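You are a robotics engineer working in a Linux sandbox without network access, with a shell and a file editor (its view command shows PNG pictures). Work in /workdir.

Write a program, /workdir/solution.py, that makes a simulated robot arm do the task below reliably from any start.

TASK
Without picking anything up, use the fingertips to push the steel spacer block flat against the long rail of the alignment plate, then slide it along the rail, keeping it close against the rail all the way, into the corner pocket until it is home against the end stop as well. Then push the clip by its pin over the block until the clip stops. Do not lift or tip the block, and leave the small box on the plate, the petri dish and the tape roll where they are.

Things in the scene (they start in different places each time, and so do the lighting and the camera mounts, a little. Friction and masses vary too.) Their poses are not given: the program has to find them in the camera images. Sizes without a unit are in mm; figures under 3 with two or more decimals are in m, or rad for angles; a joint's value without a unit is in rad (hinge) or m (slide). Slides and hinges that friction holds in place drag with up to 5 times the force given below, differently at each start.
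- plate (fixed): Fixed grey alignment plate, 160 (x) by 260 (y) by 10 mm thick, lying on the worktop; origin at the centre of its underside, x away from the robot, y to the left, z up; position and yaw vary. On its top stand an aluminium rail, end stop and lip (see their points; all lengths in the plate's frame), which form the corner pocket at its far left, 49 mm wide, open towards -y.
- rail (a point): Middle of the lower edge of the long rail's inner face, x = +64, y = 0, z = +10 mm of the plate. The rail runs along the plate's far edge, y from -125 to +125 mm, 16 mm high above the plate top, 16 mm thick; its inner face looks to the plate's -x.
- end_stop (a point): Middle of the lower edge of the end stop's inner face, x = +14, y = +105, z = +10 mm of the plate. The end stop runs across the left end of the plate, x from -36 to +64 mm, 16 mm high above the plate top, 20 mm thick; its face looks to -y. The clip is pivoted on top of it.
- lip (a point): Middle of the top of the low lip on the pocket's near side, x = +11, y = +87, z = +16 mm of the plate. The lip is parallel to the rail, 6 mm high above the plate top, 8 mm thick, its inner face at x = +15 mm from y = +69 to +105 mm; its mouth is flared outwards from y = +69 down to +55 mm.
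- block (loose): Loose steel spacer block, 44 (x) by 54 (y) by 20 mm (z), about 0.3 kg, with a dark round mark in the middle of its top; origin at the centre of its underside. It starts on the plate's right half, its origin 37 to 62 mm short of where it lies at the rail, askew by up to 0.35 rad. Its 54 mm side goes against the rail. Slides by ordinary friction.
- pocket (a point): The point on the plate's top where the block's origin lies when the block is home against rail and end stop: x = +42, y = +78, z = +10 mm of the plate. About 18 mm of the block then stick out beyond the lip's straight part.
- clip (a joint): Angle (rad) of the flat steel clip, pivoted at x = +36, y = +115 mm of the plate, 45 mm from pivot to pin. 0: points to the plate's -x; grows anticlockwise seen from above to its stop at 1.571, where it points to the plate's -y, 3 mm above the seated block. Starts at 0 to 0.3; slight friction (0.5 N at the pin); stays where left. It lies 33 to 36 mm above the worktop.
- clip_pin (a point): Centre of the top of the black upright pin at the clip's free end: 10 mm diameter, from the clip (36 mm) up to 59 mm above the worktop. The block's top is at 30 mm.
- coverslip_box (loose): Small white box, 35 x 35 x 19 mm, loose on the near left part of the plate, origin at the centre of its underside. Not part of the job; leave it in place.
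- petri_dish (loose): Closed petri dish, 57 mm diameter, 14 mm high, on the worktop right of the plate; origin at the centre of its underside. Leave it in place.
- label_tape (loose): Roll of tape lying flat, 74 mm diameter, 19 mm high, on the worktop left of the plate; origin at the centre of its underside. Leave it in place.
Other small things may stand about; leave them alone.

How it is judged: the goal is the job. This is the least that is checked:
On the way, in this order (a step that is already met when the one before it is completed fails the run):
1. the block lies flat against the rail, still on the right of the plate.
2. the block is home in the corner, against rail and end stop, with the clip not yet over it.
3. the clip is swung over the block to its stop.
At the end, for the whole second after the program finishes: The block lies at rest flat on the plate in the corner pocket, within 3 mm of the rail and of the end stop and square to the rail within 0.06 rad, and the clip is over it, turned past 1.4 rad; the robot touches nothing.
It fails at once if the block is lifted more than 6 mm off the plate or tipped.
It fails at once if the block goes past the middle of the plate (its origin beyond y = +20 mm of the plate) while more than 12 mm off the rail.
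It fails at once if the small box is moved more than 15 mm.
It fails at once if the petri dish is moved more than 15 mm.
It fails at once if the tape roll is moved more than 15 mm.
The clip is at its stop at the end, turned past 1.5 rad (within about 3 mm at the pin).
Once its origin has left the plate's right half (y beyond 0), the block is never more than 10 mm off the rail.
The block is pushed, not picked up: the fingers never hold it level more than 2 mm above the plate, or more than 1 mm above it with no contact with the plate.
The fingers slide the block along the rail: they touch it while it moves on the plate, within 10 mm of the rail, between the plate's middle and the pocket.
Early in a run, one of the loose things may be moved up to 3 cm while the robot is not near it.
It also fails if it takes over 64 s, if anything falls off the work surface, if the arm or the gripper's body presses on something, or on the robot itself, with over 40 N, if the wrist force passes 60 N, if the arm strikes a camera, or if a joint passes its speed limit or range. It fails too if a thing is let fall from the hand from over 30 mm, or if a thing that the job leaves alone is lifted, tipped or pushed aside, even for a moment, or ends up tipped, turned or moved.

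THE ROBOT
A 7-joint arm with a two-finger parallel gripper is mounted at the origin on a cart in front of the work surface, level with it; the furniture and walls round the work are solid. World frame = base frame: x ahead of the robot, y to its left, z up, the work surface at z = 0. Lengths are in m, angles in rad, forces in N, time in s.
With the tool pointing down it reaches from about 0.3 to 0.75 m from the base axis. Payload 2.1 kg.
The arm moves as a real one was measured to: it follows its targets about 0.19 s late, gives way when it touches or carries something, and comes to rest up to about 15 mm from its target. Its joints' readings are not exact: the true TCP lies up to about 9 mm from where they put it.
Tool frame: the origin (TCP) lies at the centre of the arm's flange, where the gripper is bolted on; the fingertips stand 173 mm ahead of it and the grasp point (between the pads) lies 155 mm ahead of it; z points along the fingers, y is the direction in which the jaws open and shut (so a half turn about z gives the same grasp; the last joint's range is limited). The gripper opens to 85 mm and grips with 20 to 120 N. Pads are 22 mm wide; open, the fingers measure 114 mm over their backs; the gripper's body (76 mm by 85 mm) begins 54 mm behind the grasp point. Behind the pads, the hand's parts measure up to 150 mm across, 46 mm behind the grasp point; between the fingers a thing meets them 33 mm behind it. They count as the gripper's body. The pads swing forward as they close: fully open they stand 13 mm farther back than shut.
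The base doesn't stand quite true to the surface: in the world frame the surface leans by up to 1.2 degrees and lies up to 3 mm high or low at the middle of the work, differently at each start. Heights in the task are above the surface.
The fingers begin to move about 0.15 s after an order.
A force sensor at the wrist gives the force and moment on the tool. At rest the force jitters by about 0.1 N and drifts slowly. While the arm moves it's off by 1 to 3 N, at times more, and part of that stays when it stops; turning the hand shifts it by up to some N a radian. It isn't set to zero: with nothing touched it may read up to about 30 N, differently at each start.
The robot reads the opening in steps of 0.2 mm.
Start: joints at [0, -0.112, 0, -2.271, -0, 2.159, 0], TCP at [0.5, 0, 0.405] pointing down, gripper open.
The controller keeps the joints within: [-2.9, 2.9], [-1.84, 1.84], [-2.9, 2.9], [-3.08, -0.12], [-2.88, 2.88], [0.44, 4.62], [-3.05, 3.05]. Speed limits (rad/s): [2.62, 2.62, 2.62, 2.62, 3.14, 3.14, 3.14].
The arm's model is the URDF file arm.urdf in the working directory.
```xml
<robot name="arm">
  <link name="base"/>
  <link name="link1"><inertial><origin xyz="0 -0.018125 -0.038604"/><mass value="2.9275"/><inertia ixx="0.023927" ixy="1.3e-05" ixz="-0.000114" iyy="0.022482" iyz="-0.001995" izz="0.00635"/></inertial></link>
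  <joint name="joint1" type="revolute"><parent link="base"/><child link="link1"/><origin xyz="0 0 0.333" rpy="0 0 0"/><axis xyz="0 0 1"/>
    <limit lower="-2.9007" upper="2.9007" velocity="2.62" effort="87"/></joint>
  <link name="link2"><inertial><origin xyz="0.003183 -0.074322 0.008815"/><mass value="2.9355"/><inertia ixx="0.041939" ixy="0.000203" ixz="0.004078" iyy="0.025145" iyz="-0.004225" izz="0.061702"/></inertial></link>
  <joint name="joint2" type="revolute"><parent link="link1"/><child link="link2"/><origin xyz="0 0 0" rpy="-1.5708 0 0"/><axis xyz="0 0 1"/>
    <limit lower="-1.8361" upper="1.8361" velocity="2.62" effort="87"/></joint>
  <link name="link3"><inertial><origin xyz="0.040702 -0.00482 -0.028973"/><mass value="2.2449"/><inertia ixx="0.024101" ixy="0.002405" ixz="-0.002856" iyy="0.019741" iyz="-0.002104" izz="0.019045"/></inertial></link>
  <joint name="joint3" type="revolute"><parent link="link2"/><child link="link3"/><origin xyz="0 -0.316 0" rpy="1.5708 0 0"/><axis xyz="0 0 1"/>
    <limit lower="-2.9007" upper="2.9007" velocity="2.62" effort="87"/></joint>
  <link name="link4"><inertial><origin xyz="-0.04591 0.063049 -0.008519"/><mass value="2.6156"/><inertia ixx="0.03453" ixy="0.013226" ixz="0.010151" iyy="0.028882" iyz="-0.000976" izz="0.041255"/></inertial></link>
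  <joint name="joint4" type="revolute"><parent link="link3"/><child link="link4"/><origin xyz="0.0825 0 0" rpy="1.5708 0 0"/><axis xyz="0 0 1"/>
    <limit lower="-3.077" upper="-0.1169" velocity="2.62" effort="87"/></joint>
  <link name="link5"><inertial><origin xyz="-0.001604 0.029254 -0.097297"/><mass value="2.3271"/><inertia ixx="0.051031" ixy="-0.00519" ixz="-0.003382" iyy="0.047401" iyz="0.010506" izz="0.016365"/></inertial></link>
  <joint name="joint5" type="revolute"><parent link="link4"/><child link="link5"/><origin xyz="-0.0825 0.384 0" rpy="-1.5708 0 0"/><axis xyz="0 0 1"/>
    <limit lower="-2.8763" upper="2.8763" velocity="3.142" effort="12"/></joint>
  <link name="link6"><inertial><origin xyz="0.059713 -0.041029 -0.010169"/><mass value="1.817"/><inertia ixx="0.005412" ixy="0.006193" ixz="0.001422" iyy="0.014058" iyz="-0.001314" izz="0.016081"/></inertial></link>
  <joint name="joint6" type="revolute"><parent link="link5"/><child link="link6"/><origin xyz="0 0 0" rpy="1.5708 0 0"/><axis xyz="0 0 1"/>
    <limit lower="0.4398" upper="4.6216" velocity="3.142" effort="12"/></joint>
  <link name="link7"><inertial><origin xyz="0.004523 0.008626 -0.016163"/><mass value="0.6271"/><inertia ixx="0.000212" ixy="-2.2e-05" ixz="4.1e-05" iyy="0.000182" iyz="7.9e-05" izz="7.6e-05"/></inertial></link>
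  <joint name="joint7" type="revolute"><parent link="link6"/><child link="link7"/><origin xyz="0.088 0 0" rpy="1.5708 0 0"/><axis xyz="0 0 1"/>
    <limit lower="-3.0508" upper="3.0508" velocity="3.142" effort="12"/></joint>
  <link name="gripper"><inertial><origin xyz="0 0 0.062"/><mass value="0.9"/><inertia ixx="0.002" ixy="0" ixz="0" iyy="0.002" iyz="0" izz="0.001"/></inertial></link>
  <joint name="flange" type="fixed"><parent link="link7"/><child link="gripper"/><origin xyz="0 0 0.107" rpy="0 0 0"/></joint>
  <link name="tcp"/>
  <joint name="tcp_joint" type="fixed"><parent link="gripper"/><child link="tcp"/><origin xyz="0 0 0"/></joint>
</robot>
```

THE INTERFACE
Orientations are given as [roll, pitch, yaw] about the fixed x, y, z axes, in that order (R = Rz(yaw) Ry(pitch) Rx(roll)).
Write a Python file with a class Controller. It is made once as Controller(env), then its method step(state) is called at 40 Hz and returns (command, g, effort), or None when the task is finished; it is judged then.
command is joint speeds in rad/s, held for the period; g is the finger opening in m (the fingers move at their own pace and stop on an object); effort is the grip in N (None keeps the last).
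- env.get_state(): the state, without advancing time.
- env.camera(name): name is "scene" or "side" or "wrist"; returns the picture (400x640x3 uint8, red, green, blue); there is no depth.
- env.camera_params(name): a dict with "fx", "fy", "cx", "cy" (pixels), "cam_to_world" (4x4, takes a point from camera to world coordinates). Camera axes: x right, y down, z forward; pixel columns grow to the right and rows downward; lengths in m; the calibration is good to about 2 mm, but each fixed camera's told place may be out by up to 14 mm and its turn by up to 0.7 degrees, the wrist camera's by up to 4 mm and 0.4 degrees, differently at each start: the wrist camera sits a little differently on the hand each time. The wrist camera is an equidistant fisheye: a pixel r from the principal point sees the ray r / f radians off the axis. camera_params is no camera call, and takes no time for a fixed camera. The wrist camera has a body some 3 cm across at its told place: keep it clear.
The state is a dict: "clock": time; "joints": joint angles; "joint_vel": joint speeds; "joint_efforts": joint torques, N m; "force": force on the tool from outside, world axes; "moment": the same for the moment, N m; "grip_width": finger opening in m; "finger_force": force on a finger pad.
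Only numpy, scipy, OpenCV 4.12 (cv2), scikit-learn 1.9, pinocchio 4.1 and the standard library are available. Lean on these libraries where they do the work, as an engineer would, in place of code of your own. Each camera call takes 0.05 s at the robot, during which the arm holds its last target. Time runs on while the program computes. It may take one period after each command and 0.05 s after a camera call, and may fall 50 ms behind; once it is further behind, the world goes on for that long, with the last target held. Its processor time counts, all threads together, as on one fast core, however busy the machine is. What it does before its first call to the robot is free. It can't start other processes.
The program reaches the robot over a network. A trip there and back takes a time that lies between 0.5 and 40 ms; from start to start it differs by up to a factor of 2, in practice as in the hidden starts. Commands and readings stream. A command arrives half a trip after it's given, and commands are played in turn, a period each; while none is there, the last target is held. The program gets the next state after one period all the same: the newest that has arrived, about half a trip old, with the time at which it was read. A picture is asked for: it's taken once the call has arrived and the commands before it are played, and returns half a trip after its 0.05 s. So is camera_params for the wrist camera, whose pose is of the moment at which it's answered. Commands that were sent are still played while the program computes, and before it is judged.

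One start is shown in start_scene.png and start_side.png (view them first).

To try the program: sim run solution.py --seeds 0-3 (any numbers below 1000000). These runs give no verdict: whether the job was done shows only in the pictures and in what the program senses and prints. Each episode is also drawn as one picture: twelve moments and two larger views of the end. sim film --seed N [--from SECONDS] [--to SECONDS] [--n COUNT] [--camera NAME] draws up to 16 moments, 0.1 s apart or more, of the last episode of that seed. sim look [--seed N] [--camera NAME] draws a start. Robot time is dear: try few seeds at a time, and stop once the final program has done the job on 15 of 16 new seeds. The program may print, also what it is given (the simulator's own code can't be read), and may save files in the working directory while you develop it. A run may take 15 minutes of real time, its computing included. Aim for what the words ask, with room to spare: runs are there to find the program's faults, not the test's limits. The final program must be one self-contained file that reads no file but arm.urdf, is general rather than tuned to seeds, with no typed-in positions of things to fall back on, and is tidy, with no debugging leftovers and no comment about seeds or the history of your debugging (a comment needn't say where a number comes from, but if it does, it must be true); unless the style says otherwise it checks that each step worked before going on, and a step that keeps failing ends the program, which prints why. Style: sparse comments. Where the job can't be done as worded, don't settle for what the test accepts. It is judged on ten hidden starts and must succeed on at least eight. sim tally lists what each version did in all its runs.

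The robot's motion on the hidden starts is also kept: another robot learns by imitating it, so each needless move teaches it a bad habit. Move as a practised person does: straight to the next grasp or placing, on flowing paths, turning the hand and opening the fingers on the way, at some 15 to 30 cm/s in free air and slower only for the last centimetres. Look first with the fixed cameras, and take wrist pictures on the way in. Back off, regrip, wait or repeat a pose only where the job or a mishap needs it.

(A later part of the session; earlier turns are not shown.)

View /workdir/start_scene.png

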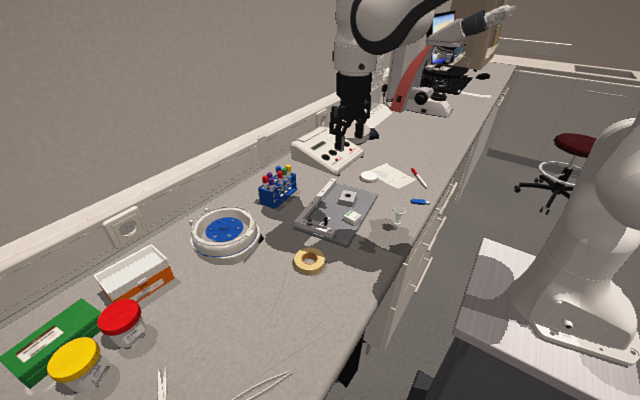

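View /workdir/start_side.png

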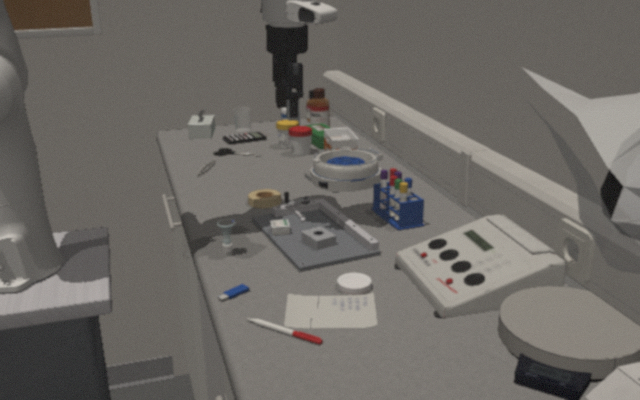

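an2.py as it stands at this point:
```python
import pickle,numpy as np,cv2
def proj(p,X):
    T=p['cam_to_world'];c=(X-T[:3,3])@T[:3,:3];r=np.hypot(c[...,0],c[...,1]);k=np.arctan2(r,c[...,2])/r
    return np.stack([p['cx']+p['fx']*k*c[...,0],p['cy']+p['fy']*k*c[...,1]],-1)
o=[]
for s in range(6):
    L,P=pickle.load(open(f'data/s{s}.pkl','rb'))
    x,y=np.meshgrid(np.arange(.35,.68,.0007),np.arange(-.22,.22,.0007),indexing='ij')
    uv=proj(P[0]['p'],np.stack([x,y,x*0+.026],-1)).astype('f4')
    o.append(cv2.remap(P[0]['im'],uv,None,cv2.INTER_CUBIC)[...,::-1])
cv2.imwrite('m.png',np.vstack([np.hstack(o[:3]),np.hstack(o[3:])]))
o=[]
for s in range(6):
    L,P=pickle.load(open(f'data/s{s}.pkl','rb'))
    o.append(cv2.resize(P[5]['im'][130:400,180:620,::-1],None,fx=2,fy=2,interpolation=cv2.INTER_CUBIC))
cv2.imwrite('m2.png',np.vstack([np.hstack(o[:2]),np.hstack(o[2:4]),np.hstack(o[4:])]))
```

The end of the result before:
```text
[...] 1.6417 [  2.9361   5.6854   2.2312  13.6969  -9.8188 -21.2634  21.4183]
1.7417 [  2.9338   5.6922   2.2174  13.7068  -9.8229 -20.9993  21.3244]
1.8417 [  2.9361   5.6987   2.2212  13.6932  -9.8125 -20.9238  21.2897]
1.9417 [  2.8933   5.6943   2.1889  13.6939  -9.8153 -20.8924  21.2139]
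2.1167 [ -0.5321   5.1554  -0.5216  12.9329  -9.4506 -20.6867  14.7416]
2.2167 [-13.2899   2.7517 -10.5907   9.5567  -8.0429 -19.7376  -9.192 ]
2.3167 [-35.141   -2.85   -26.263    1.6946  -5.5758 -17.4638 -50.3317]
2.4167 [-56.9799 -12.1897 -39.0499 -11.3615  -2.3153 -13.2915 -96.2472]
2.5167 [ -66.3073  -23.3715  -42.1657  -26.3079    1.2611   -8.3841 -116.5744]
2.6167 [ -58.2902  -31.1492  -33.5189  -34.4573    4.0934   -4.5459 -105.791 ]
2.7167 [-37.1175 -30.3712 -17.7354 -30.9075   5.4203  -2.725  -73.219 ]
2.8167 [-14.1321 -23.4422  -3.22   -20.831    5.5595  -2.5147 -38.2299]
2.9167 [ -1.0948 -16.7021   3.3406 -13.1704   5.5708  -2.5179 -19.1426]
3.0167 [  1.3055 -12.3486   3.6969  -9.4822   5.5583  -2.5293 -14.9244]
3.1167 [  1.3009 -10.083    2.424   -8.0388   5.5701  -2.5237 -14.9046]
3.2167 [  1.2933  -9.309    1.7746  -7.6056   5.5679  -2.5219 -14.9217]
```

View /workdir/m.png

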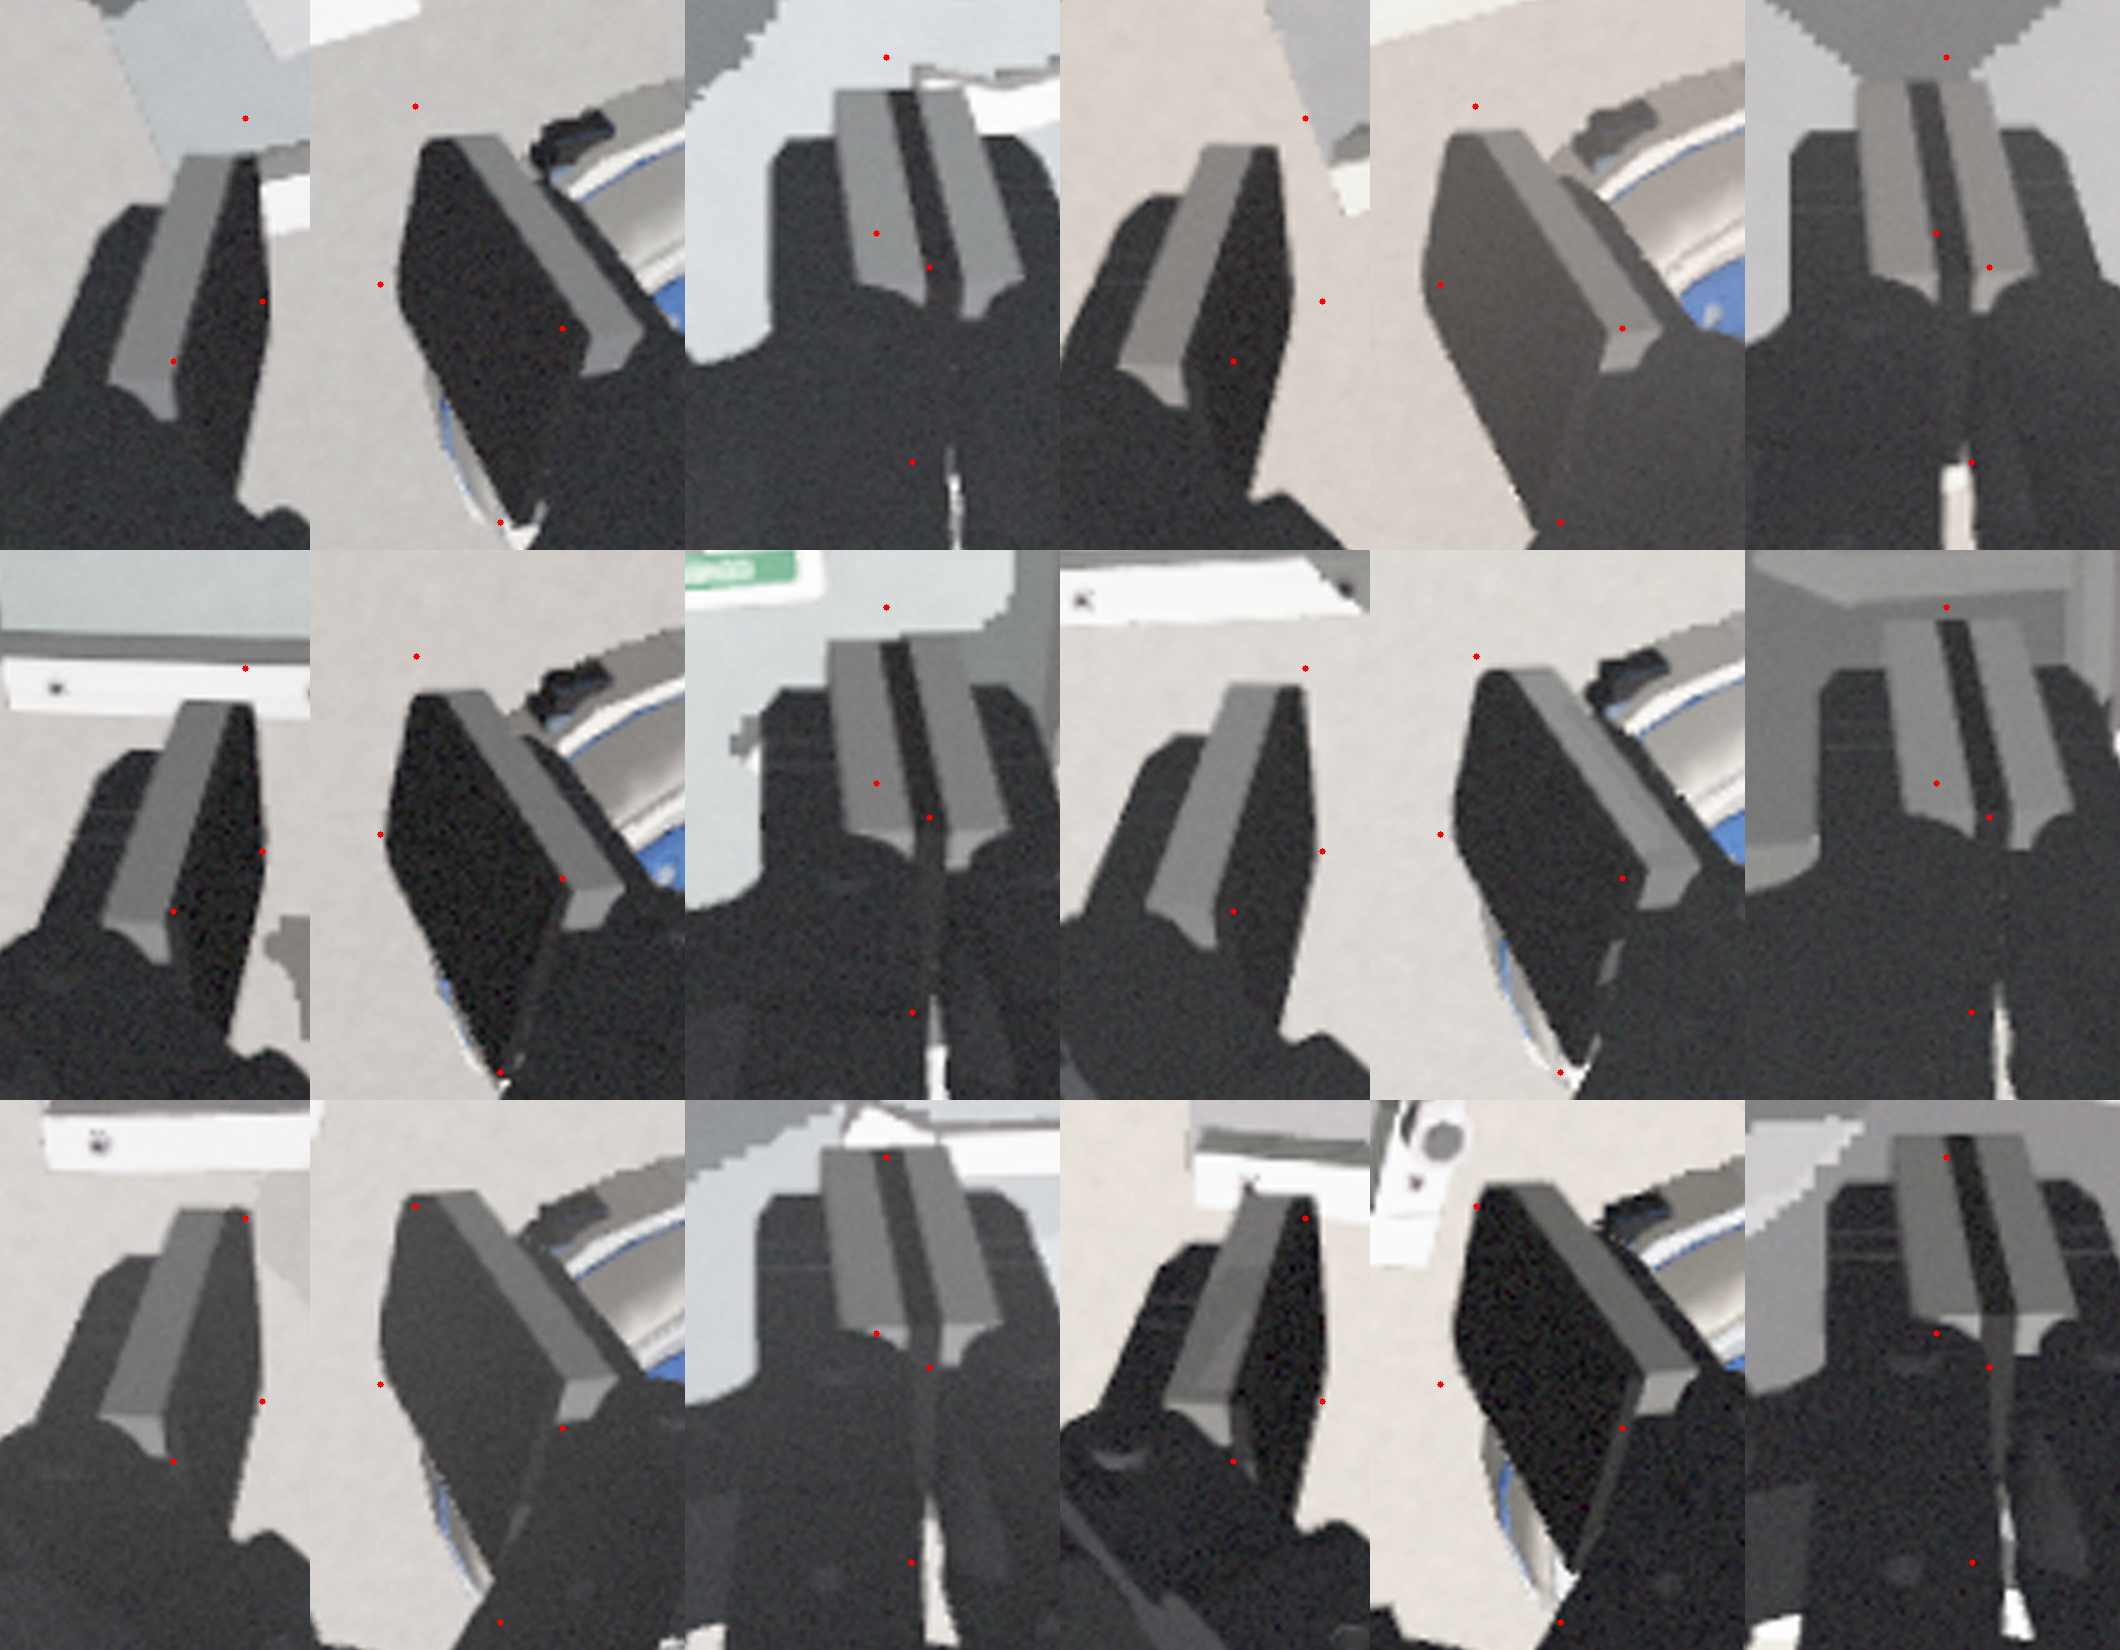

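```bash
cd /workdir; cat > vis.py <<'E'
"""Push the spacer block to the rail, slide it into the pocket, swing the clip over it.

Lengths are in mm. Places are in the plate's frame unless they are called world.
"""
from collections import deque
from itertools import combinations

import cv2
import numpy as np
import pinocchio as pin
from scipy.optimize import least_squares
from scipy.spatial import cKDTree

cv2.setNumThreads(1)

PLATE_TOP, RAIL_TOP, BLOCK_TOP = 10.0, 26.0, 30.0
BLOCK_HALF = np.array([22.0, 27.0])
MARK_RADII = (7.5, 10.0)
POCKET = np.array([42.0, 78.0])
PIVOT = np.array([36.0, 115.0])
CLIP_LENGTH, CLIP_STOP = 45.0, np.pi / 2
PIN_RADIUS, PIN_FOOT, PIN_TOP = 5.0, 36.0, 59.0
SCREWS = np.array([[-70, -120, 10.5], [-70, 120, 10.5], [72, -110, 26.5], [72, -40, 26.5],
                   [72, 30, 26.5], [-24, 115, 26.5], [54, 115, 26.5]])

TIP, TIP_OPEN = 173.0, 160.0
PAD_HALF, FINGER_BACK = 11.0, 14.5


class Failure(Exception):
    pass


def pose(x=0.0, y=0.0, z=0.0, yaw=0.0, pitch=0.0, roll=0.0):
    T = np.eye(4)
    T[:3, :3] = pin.rpy.rpyToMatrix(roll, pitch, yaw)
    T[:3, 3] = x, y, z
    return T


def apply(T, points):
    return points @ T[:3, :3].T + T[:3, 3]


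def heading(T):
    return np.arctan2(T[1, 0], T[0, 0])


def in_mm(T):
    T = np.array(T, float)
    T[:3, 3] *= 1000
    return T


# An outline holds, for each edge sample: its point, a point along the edge, a point on its light side.

def line(a, b, light, spacing=5.0):
    a, b = np.array(a, float), np.array(b, float)
    length = np.linalg.norm(b - a)
    p = np.linspace(a, b, int(length / spacing) + 2)
    return np.stack([p, p + (b - a) / length, p + light], 1)


def dark_arc(radius, z, start=0.0, span=2 * np.pi, count=16):
    a = start + span * (np.arange(count) + 0.5) / count
    out = np.c_[np.cos(a), np.sin(a), 0 * a]
    p = radius * out + (0, 0, z)
    return np.stack([p, p + np.cross((0, 0, 1), out), p + out], 1)


PLATE_EDGES = np.vstack([
    line((64, -120, 26), (64, 100, 26), (1, 0, 0), 8),
    line((80, -120, 26), (80, 120, 26), (-1, 0, 0), 8),
    line((67, -125, 26), (77, -125, 26), (0, 1, 0)),
    line((-32, 105, 26), (60, 105, 26), (0, 1, 0)),
    line((-32, 125, 26), (76, 125, 26), (0, -1, 0)),
    line((-36, 108, 26), (-36, 122, 26), (1, 0, 0)),
    line((7, 72, 16), (7, 96, 16), (1, 0, 0)),
    line((15, 72, 16), (15, 96, 16), (-1, 0, 0))])
BLOCK_SIDES = np.vstack(
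    [line((22 * s, -24, 30), (22 * s, 24, 30), (-s, 0, 0), 4) for s in (-1, 1)]
    + [line((-19, 27 * s, 30), (19, 27 * s, 30), (0, -s, 0), 4) for s in (-1, 1)])
BLOCK_MARK = np.vstack([dark_arc(r, BLOCK_TOP) for r in MARK_RADII])


def open_pad_edges(width):
    edges = []
    for s in (-1, 1):
        y, rubber, z = s * width / 2, s * 1.3, TIP_OPEN
        edges += [line((-9, y, z), (9, y, z), (0, 0, 1), 2),
                  line((11, y, z - 3), (11, y, z - 28), (1, 0, 0), 3),
                  line((-11, y + rubber, z - 3), (-11, y + rubber, z - 33), (0, s, 0), 3),
                  line((-11, y + s, z), (-11, y + 6 * s, z), (0, 0, 1), 1)]
    return np.vstack(edges)


class View:
    """A picture together with the camera that took it."""

    def __init__(self, image, params, cam_to_world, fisheye):
        self.grey = cv2.GaussianBlur(cv2.cvtColor(image, cv2.COLOR_RGB2GRAY).astype(np.float32), (0, 0), 0.6)
        self.focal = np.array([params["fx"], params["fy"]])
        self.centre = np.array([params["cx"], params["cy"]])
        self.pose, self.fisheye = cam_to_world, fisheye

    def project(self, frame, points):
        c = apply(np.linalg.inv(self.pose) @ frame, points)
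        if self.fisheye:
            r = np.hypot(c[..., :1], c[..., 1:2]) + 1e-9
            return self.centre + self.focal * c[..., :2] * np.arctan2(r, c[..., 2:]) / r
        return self.centre + self.focal * c[..., :2] / c[..., 2:]

    def on_level(self, pixels, z):
        """World x, y at which the fisheye's pixels see the height z."""
        d = (pixels - self.centre) / self.focal
        r = np.linalg.norm(d, axis=1, keepdims=True) + 1e-9
        ray = np.c_[d * np.sin(r) / r, np.cos(r)] @ self.pose[:3, :3].T
        return self.pose[:2, 3] + ray[:, :2] * (z - self.pose[2, 3]) / ray[:, 2:]

    def sample(self, pixels):
        return cv2.remap(self.grey, pixels.astype(np.float32), None, cv2.INTER_LINEAR,
                         borderMode=cv2.BORDER_REPLICATE)

    def edges(self, frame, outline):
        """Pixels of an outline's samples, and their normals towards the light side."""
        p, along, light = self.project(frame, outline).transpose(1, 0, 2)
        n = (along - p)[:, ::-1] * (1, -1)
        n *= np.sign(np.sum(n * (light - p), 1, keepdims=True))
        return p, n / (np.linalg.norm(n, axis=1, keepdims=True) + 1e-9)

    def support(self, frame, outline, slack=0):
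        """How well the picture shows an outline (0 to 1) at its best shift within `slack` pixels."""
        p, n = self.edges(frame, outline)
        shifts = np.mgrid[-slack:slack + 1, -slack:slack + 1].reshape(2, -1, 1).transpose(1, 2, 0)
        ratio = (self.sample(p + n + shifts) + 8) / (self.sample(p - n + shifts) + 8)
        score = np.tanh(5 * np.log(ratio)).mean(1)
        return score.max(), shifts[score.argmax(), 0]

    def snap(self, frame, outline, reach):
        """Model points that have an edge within `reach` pixels, with its pixel and normal."""
        p, n = self.edges(frame, outline)
        s = np.arange(-reach - 1, reach + 1.1, 0.5)
        profile = self.sample(p[:, None] + s[:, None] * n[:, None])
        rise = profile[:, 2:] - profile[:, :-2]
        left, mid, right = rise[:, :-2], rise[:, 1:-1], rise[:, 2:]
        s = s[2:-2]
        contrast = mid / (profile[:, 2:-2] + 8)
        merit = (mid >= left) * (mid > right) * (contrast > 0.03) * np.tanh(6 * contrast) * np.exp(-(s / reach) ** 2)
        best = np.arange(len(p)), merit.argmax(1)
        found = merit[best] > 0
        offset = s[best[1]] + 0.25 * (right - left)[best] / np.maximum((2 * mid - left - right)[best], 1e-6)
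        return outline[found, 0], (p + offset[:, None] * n)[found], n[found]

    def dots(self):
        """Centres of small dark spots, the clearest first."""
        log = np.log(self.grey + 8)
        hat = cv2.morphologyEx(log, cv2.MORPH_BLACKHAT, cv2.getStructuringElement(cv2.MORPH_ELLIPSE, (11, 11)))
        g = cv2.GaussianBlur(log, (0, 0), 1.8)
        xx, yy, xy = (cv2.Sobel(g, -1, *order) for order in ((2, 0), (0, 2), (1, 1)))
        bowl = (xx + yy) / 2 - cv2.magnitude((xx - yy) / 2, xy)
        peak = (bowl == cv2.dilate(bowl, np.ones((7, 7)))) & (bowl > 0.03) & (hat > 0.2)
        v, u = np.argwhere(peak[1:-1, 1:-1]).T + 1
        du = (bowl[v, u + 1] - bowl[v, u - 1]) / (2 * bowl[v, u] - bowl[v, u + 1] - bowl[v, u - 1] + 1e-9)
        dv = (bowl[v + 1, u] - bowl[v - 1, u]) / (2 * bowl[v, u] - bowl[v + 1, u] - bowl[v - 1, u] + 1e-9)
        return np.c_[u + du / 2, v + dv / 2][np.argsort(-bowl[v, u])]


def fit(view, frame, outline, spread, reaches, screws=None):
    """Refine a frame on a picture; `spread` is the doubt in its x, y, z, yaw, pitch, roll (leading ones free).

    Returns the frame and the share of the outline that the picture confirms.
    """
    spread = np.array(spread, float)
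    x = np.zeros(len(spread))
    dots = cKDTree(view.dots()) if screws is not None else None
    for reach in reaches:
        now = frame @ pose(*x * spread)
        points, pixels, normals = view.snap(now, outline, reach)
        weights = np.ones(len(points))
        if dots is not None:
            distance, index = dots.query(view.project(now, screws))
            near = distance < 1.5 * reach + 1
            points = np.vstack([points] + 2 * [screws[near]])
            pixels = np.vstack([pixels] + 2 * [dots.data[index[near]]])
            normals = np.vstack([normals, np.repeat(np.eye(2), near.sum(), 0)])
            weights = np.r_[weights, np.full(2 * near.sum(), 8.0)]
        weights = np.r_[weights, np.ones(len(x))]

        def misfit(x):
            return np.sum((view.project(frame @ pose(*x * spread), points) - pixels) * normals, 1)

        def loss(z):
            soft = np.r_[np.full(len(points), (reach / 4) ** 2), np.full(len(x), 1e4)]
            return weights * np.array([soft * np.log1p(z / soft), 1 / (1 + z / soft), 0 * z])

        x = least_squares(lambda x: np.r_[misfit(x), x], x, loss=loss, max_nfev=6).x
    points, pixels, normals = view.snap(frame @ pose(*x * spread), outline, 2)
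    return frame @ pose(*x * spread), np.sum(np.abs(misfit(x)) < 0.8) / len(outline)


def calibrate_mount(view, tool, width):
    """The wrist camera's pose on the hand, corrected by where it sees the open pads."""
    outline = open_pad_edges(width)
    grid = np.mgrid[-6:6.1:1, -6:6.1:1, -4:4.1:2].reshape(3, -1).T
    shift = grid[view.support(tool, outline, grid).argmax()]
    seen, share = fit(view, tool @ pose(*shift), outline, (4, 4, 4), (3, 2, 1.5))
    if share < 0.5:
        raise Failure("the fingers cannot be made out in the wrist picture")
    return np.linalg.inv(seen) @ view.pose


def plate_candidates(view, count=8):
    """Plate poses that put the most screw heads on dark spots."""
    dots = view.dots()[:250]
    spots = {z: view.on_level(dots, z) @ (1, 1j) for z in set(SCREWS[:, 2])}
    trees = {z: cKDTree(np.c_[s.real, s.imag]) for z, s in spots.items()}
    model = SCREWS[:, :2] @ (1, 1j)
    turns, origins = [], []
    for i, j in combinations(range(len(model)), 2):
        if abs(model[j] - model[i]) > 130:
            a, b = spots[SCREWS[i, 2]], spots[SCREWS[j, 2]]
            turn = (b[None] - a[:, None]) / (model[j] - model[i])
            k, l = np.nonzero((abs(abs(turn) - 1) < 0.05) & (turn.real > 0.6))
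            turns.append(turn[k, l])
            origins.append(a[k] - turn[k, l] * model[i])
    turns, origins = np.concatenate(turns), np.concatenate(origins)
    score = np.zeros(len(turns))
    for m, z in zip(model, SCREWS[:, 2]):
        at = origins + turns * m
        score += np.exp(-(trees[z].query(np.c_[at.real, at.imag])[0] / 3) ** 2)
    found = []
    while len(found) < count and score.max(initial=0) > 2.5:
        k = score.argmax()
        eye, scale = view.pose[:3, 3], abs(turns[k])
        origin = eye + (np.array([origins[k].real, origins[k].imag, 0]) - eye) / scale
        found.append(pose(*origin, np.angle(turns[k])))
        score[(abs(origins - origins[k]) < 8) & (abs(turns - turns[k]) < 0.06)] = 0
    return found


def find_plate(fixed_views, wrist):
    """The candidate that all the cameras bear out best, refined on the wrist picture."""
    slack = np.mgrid[-24:25:3, -24:25:3, 0:1].reshape(3, -1).T

    def score(plate):
        return (np.mean([v.support(plate, PLATE_EDGES, slack).max() for v in fixed_views])
                + wrist.support(plate, PLATE_EDGES, slack / 8).max())

    candidates = plate_candidates(wrist)
    if candidates:
        plate, share = fit(wrist, max(candidates, key=score), PLATE_EDGES,
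                           (5, 5, 5, 0.03, 0.015, 0.015), (3, 2, 1.5), SCREWS)
        if share > 0.35:
            return plate
    return None


def find_block(view, plate, near, radius):
    """The block's x, y, yaw on the plate, searched within `radius` of `near`; None if not seen."""
    span = np.arange(-radius - 12, radius + 13.0)
    grid = np.stack(np.meshgrid(near[0] + span, near[1] + span, BLOCK_TOP, indexing="ij"), -1)[:, :, 0]
    top = np.log(view.sample(view.project(plate, grid)) + 8)
    slope = np.array(np.gradient(top))
    slope /= np.hypot(*slope) + 0.04
    offsets = np.mgrid[-12:13, -12:13]
    r = np.hypot(*offsets) + 1e-9
    ring = sum(np.exp(-(r - radius) ** 2) for radius in MARK_RADII)
    votes = sum(cv2.filter2D(g, -1, ring * o / r / ring.sum()) for g, o in zip(slope, offsets))[12:-12, 12:-12]
    if votes.max() < 0.25:
        return None
    x, y, _ = grid[12:-12, 12:-12].reshape(-1, 3)[votes.argmax()]
    yaw = max(np.arange(-0.6, 0.61, 0.04), key=lambda a: view.support(plate @ pose(x, y, 0, a), BLOCK_SIDES)[0])
    seen, share = fit(view, plate @ pose(x, y, 0, yaw), np.vstack([BLOCK_SIDES, BLOCK_MARK]),
                      (3, 3, 1e-3, 0.05), (2.5, 1.5))
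    block = np.linalg.inv(plate) @ seen
    view.dbg = (votes.max(), share)
    return np.array([block[0, 3], block[1, 3], heading(block)]) if share > 0.25 else None


def pin_place(angle):
    return PIVOT - CLIP_LENGTH * np.array([np.cos(angle), np.sin(angle)])


def find_clip(view, plate):
    """The clip's angle, from the outline of its black pin; None if not seen."""
    eye = (np.linalg.inv(plate) @ view.pose)[:2, 3]
    outline = np.vstack(
        [dark_arc(PIN_RADIUS, PIN_TOP, -np.pi / 2, np.pi, 8), dark_arc(PIN_RADIUS, PIN_FOOT, np.pi / 2, np.pi, 8)]
        + [line((0, s * PIN_RADIUS, PIN_FOOT), (0, s * PIN_RADIUS, PIN_TOP), (0, s, 0), 4) for s in (-1, 1)])
    angles = np.arange(-0.1, CLIP_STOP + 0.15, 0.015)
    scores = []
    for place in map(pin_place, angles):
        away = place - eye
        scores.append(view.support(plate @ pose(*place, 0, np.arctan2(away[1], away[0])), outline, gain=1)[0])
    view.dbg2 = max(scores)
    return angles[np.argmax(scores)] if max(scores) > 0.3 else None
E
python3 - <<'E'
s=open('/workdir/vis.py').read()
a=s.index('    def support('); b=s.index('    def snap(')
s=s[:a]+'''    def support(self, frame, outline, shifts=((0, 0, 0),), gain=5):
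        """How well the picture shows an outline (up to 1) at each of the shifts."""
        _, n = self.edges(frame, outline)
        p = self.project(frame, outline[:, 0] + np.array(shifts)[:, None])
        return np.tanh(gain * np.log((self.sample(p + n) + 8) / (self.sample(p - n) + 8))).mean(1)

'''+s[b:]
open('/workdir/vis.py','w').write(s)
E
cat > t1.py <<'E'
import pickle,time,numpy as np,cv2,pinocchio as pin
from vis import *
np.set_printoptions(precision=3,suppress=True,linewidth=170)
m=pin.buildModelFromUrdf('arm.urdf');d=m.createData();f=m.getFrameId('tcp')
def fk(q): pin.framesForwardKinematics(m,d,q); return in_mm(d.oMf[f].homogeneous)
def six(T): return np.r_[T[:3,3],np.degrees(pin.rpy.matrixToRpy(T[:3,:3]))]
acc=[];SC=[]
for s in range(6):
    L,P=pickle.load(open(f'data/s{s}.pkl','rb'))
    V=[View(p['im'],p['p'],in_mm(p['p']['cam_to_world']),p['n']=='wrist') for p in P]
    tool=fk(P[0]['st'][2]['joints']);t=time.time()
    told=np.linalg.inv(tool)@V[0].pose
    mount=calibrate_mount(V[0],tool,85.4);V[0].pose=tool@mount;t1=time.time()
    print('seed',s,'mount',(mount-told)[:3,3])
    pl=find_plate(V[1:3],V[0]);t2=time.time();b=find_block(V[0],pl,(-10,-70),60);t3=time.time();c=find_clip(V[0],pl)
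    print(six(pl),b,V[0].dbg,c,V[0].dbg2,np.diff([t,t1,t2,t3,time.time()]))
    print('  fixed',[[round(v.support(c,PLATE_EDGES,np.mgrid[-24:25:3, -24:25:3, 0:1].reshape(3, -1).T).max(),2) for v in V[:3]] for c in plate_candidates(V[0])][:3])
    for k in(0,4,5,6):
        v=V[k];a,bb,_=P[k]['st'];w=(bb['clock']-.05-a['clock'])/(bb['clock']-a['clock'])
        v.pose=fk(a['joints']*(1-w)+w*bb['joints'])@mount;t=time.time()
        p2,sh=fit(v,pl,PLATE_EDGES,(3,3,3,.01,.005,.005),(6,3,1.5),SCREWS);t=time.time()-t
        v.dbg=None;b2=find_block(v,p2,b,35)
        print('  ',k,six(np.linalg.inv(pl)@p2),round(sh,2),b2,v.dbg,find_clip(v,p2),round(t,3))
        dt=cKDTree(v.dots());di,ix=dt.query(v.project(p2,SCREWS));e=[]
        for sc,dd,i in zip(SCREWS,di,ix):
            v2=View(P[k]['im'],P[k]['p'],np.linalg.inv(p2)@v.pose,True);e.append(v2.on_level(dt.data[i:i+1],sc[2])[0] if dd<5 else [np.nan]*2)
        SC.append(e)
        if k==0:
            g=np.stack(np.meshgrid(np.arange(-90,90,.25),np.arange(-140,140,.25),26,indexing='ij'),-1)[:,:,0];acc.append(v.sample(v.project(p2,g)))
print(np.nanmedian(SC,0),np.nanstd(SC,0),np.isnan(SC).sum(0)[:,0])
im=cv2.cvtColor(np.mean(acc,0).astype('u1'),cv2.COLOR_GRAY2BGR)
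for p in np.vstack([PLATE_EDGES[:,0],SCREWS]): cv2.circle(im,(int((p[1]+140)*4),int((p[0]+90)*4)),1,(0,0,255),-1)
cv2.imwrite('m.png',im)
E
python3 t1.py
```

View /workdir/m.png

```text
seed 0 mount [-0.771  1.303  5.073]
[542.456  -4.382   1.551  -0.56   -0.255  15.933] [  4.25  -59.364   0.133] (np.float32(0.8405869), np.float64(0.7439024390243902)) 0.10999999999999999 0.71822065 [0.083 0.494 0.038 0.019]
  fixed [[np.float32(0.75), np.float32(0.63), np.float32(0.43)], [np.float32(0.22), np.float32(0.13), np.float32(0.14)], [np.float32(0.1), np.float32(0.21), np.float32(0.12)]]
   0 [ 0.001  0.01  -0.004 -0.043 -0.021 -0.017] 0.85 [  4.306 -59.408   0.132] (np.float32(0.8416445), np.float64(0.7682926829268293)) 0.10999999999999999 0.037
   4 [-1.96   2.28  -2.793 -0.016 -0.077  0.111] 0.79 [  4.521 -59.392   0.135] (np.float32(0.5435631), np.float64(0.5365853658536586)) 0.095 0.038
   5 [-2.742  5.333 -1.772  0.073  0.042  0.231] 0.62 [  4.872 -58.953   0.193] (np.float32(0.7168462), np.float64(0.6097560975609756)) 0.095 0.056
   6 [ 1.812  4.893 -0.113  0.044 -0.112  0.2  ] 0.5 [  4.402 -59.596   0.141] (np.float32(0.84528077), np.float64(0.7317073170731707)) 0.10999999999999999 0.032
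seed 1 mount [-0.169 -2.777  0.335]
[536.077  26.807   2.114  -0.856   0.421  14.548] [-12.288 -67.412  -0.071] (np.float32(0.81534386), np.float64(0.8292682926829268)) 0.215 0.57760376 [0.05  0.254 0.035 0.019]
  fixed [[np.float32(0.68), np.float32(0.56), np.float32(0.37)], [np.float32(0.67), np.float32(0.55), np.float32(0.38)], [np.float32(0.55), np.float32(0.55), np.float32(0.4)]]
   0 [-0.008  0.022 -0.005 -0.069  0.033 -0.02 ] 0.94 [-12.276 -67.438  -0.071] (np.float32(0.8186753), np.float64(0.8536585365853658)) 0.215 0.034
   4 [-2.02   2.662 -0.385 -0.015  0.12   0.1  ] 0.75 [-12.231 -67.211  -0.053] (np.float32(0.7976092), np.float64(0.7560975609756098)) 0.215 0.034
   5 [-3.305  4.851 -0.697 -0.014  0.129  0.221] 0.61 [-12.575 -66.878  -0.061] (np.float32(0.49188226), np.float64(0.5853658536585366)) 0.22999999999999995 0.032
   6 [1.063 4.349 0.628 0.007 0.076 0.109] 0.51 [-12.331 -67.392  -0.068] (np.float32(0.8417289), np.float64(0.7926829268292683)) 0.215 0.032
seed 2 mount [-1.773  0.283  3.246]
[548.894 -28.694  -1.873   0.207  -0.217   0.671] [ -3.581 -76.662  -0.212] (np.float32(0.85778224), np.float64(0.7682926829268293)) 0.13999999999999999 0.7006307 [0.027 0.183 0.035 0.02 ]
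  fixed [[np.float32(0.82), np.float32(0.53), np.float32(0.38)], [np.float32(0.19), np.float32(0.17), np.float32(0.21)], [np.float32(0.19), np.float32(0.19), np.float32(0.2)]]
   0 [-0.015  0.009 -0.003  0.017 -0.018  0.008] 0.94 [ -3.521 -76.665  -0.211] (np.float32(0.854478), np.float64(0.7804878048780488)) 0.13999999999999999 0.035
   4 [-2.633  0.621 -2.926  0.015 -0.214  0.061] 0.64 [ -3.074 -76.758  -0.212] (np.float32(0.8608929), np.float64(0.8414634146341463)) 0.13999999999999999 0.034
   5 [-3.929  3.327 -0.858 -0.123 -0.158  0.101] 0.56 [ -2.521 -77.225  -0.299] (np.float32(0.7934066), np.float64(0.4634146341463415)) 0.155 0.034
   6 [ 0.129  3.916 -0.265 -0.124 -0.24   0.042] 0.54 [ -3.046 -76.698  -0.203] (np.float32(0.85634875), np.float64(0.6463414634146342)) 0.155 0.034
seed 3 mount [1.535 0.102 5.405]
[518.28  -38.609  -4.134  -0.587  -1.214   4.014] [-17.97  -66.817  -0.238] (np.float32(0.8156172), np.float64(0.6951219512195121)) 0.0049999999999999906 0.7144964 [0.029 0.196 0.036 0.019]
  fixed [[np.float32(0.58), np.float32(0.43), np.float32(0.22)], [np.float32(0.14), np.float32(0.16), np.float32(0.2)], [np.float32(0.09), np.float32(0.13), np.float32(0.12)]]
   0 [ 0.016  0.026 -0.046 -0.057 -0.109 -0.016] 0.85 [-17.929 -66.846  -0.238] (np.float32(0.8164413), np.float64(0.7560975609756098)) 0.0049999999999999906 0.059
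   4 [-2.261  1.555 -2.416 -0.04  -0.171  0.062] 0.75 [-18.016 -66.701  -0.229] (np.float32(0.81411743), np.float64(0.7804878048780488)) 0.0049999999999999906 0.034
   5 [-3.47   4.348 -1.374 -0.069 -0.27   0.14 ] 0.56 [-18.02  -66.942  -0.223] (np.float32(0.8335106), np.float64(0.6951219512195121)) 0.0049999999999999906 0.035
   6 [ 0.714  4.679 -0.058 -0.044 -0.214  0.128] 0.6 [-17.98  -66.764  -0.237] (np.float32(0.84178984), np.float64(0.7073170731707317)) 0.0049999999999999906 0.034
seed 4 mount [1.799 0.191 0.265]
[519.956 -14.579   2.486  -0.831   0.095   1.837] [  3.901 -69.765   0.017] (np.float32(0.80967814), np.float64(0.5853658536585366)) 0.13999999999999999 0.63398045 [0.028 0.187 0.038 0.021]
  fixed [[np.float32(0.73), np.float32(0.63), np.float32(0.48)], [np.float32(0.12), np.float32(0.13), np.float32(0.11)], [np.float32(0.13), np.float32(0.14), np.float32(0.24)]]
   0 [-0.002  0.016 -0.006 -0.065  0.008 -0.017] 0.9 [  3.874 -69.719   0.019] (np.float32(0.81150234), np.float64(0.6097560975609756)) 0.13999999999999999 0.035
   4 [-2.609  1.346 -2.482 -0.117 -0.003  0.08 ] 0.78 [  3.91  -69.637   0.011] (np.float32(0.8077382), np.float64(0.5975609756097561)) 0.12499999999999997 0.034
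   5 [-4.145  3.912 -1.278 -0.072 -0.058  0.191] 0.53 None (np.float32(0.3323051), np.float64(0.17073170731707318)) 0.13999999999999999 0.032
   6 [ 0.382  4.461  0.126 -0.161 -0.061  0.134] 0.63 [  3.738 -69.638   0.021] (np.float32(0.84558815), np.float64(0.7073170731707317)) 0.13999999999999999 0.041
seed 5 mount [3.729 0.847 1.953]
[548.664  14.609  -2.2     0.203  -0.154  -4.804] [-18.926 -68.263  -0.317] (np.float32(0.8429165), np.float64(0.7682926829268293)) 0.155 0.7228486 [0.037 0.227 0.037 0.02 ]
  fixed [[np.float32(0.7), np.float32(0.7), np.float32(0.32)], [np.float32(0.14), np.float32(0.18), np.float32(0.15)], [np.float32(0.13), np.float32(0.21), np.float32(0.1)]]
   0 [-0.004  0.004 -0.024  0.019 -0.013  0.005] 0.94 [-18.908 -68.304  -0.317] (np.float32(0.8463846), np.float64(0.7682926829268293)) 0.155 0.037
   4 [-2.34   1.855 -0.844 -0.07  -0.025  0.16 ] 0.58 [-18.705 -68.712  -0.328] (np.float32(0.85652757), np.float64(0.7926829268292683)) 0.155 0.034
   5 [-4.179  3.193 -0.871 -0.197  0.076  0.256] 0.52 [-19.012 -68.626  -0.271] (np.float32(0.8539971), np.float64(0.5487804878048781)) 0.17 0.034
   6 [ 0.023  4.474 -0.185 -0.044 -0.001  0.145] 0.47 [-19.146 -68.631  -0.321] (np.float32(0.85465264), np.float64(0.7073170731707317)) 0.17 0.033
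[[ -69.989 -119.959]
 [ -69.874  120.046]
 [  72.226 -110.2  ]
 [  72.304  -39.953]
 [  72.135   30.054]
 [ -24.914  115.134]
 [  54.396  115.133]] [[0.09  0.132]
 [0.088 0.127]
 [1.985 1.161]
 [0.316 0.288]
 [0.526 0.475]
 [0.221 0.148]
 [0.888 0.135]] [ 0  0 10 10 14  0  6]
```

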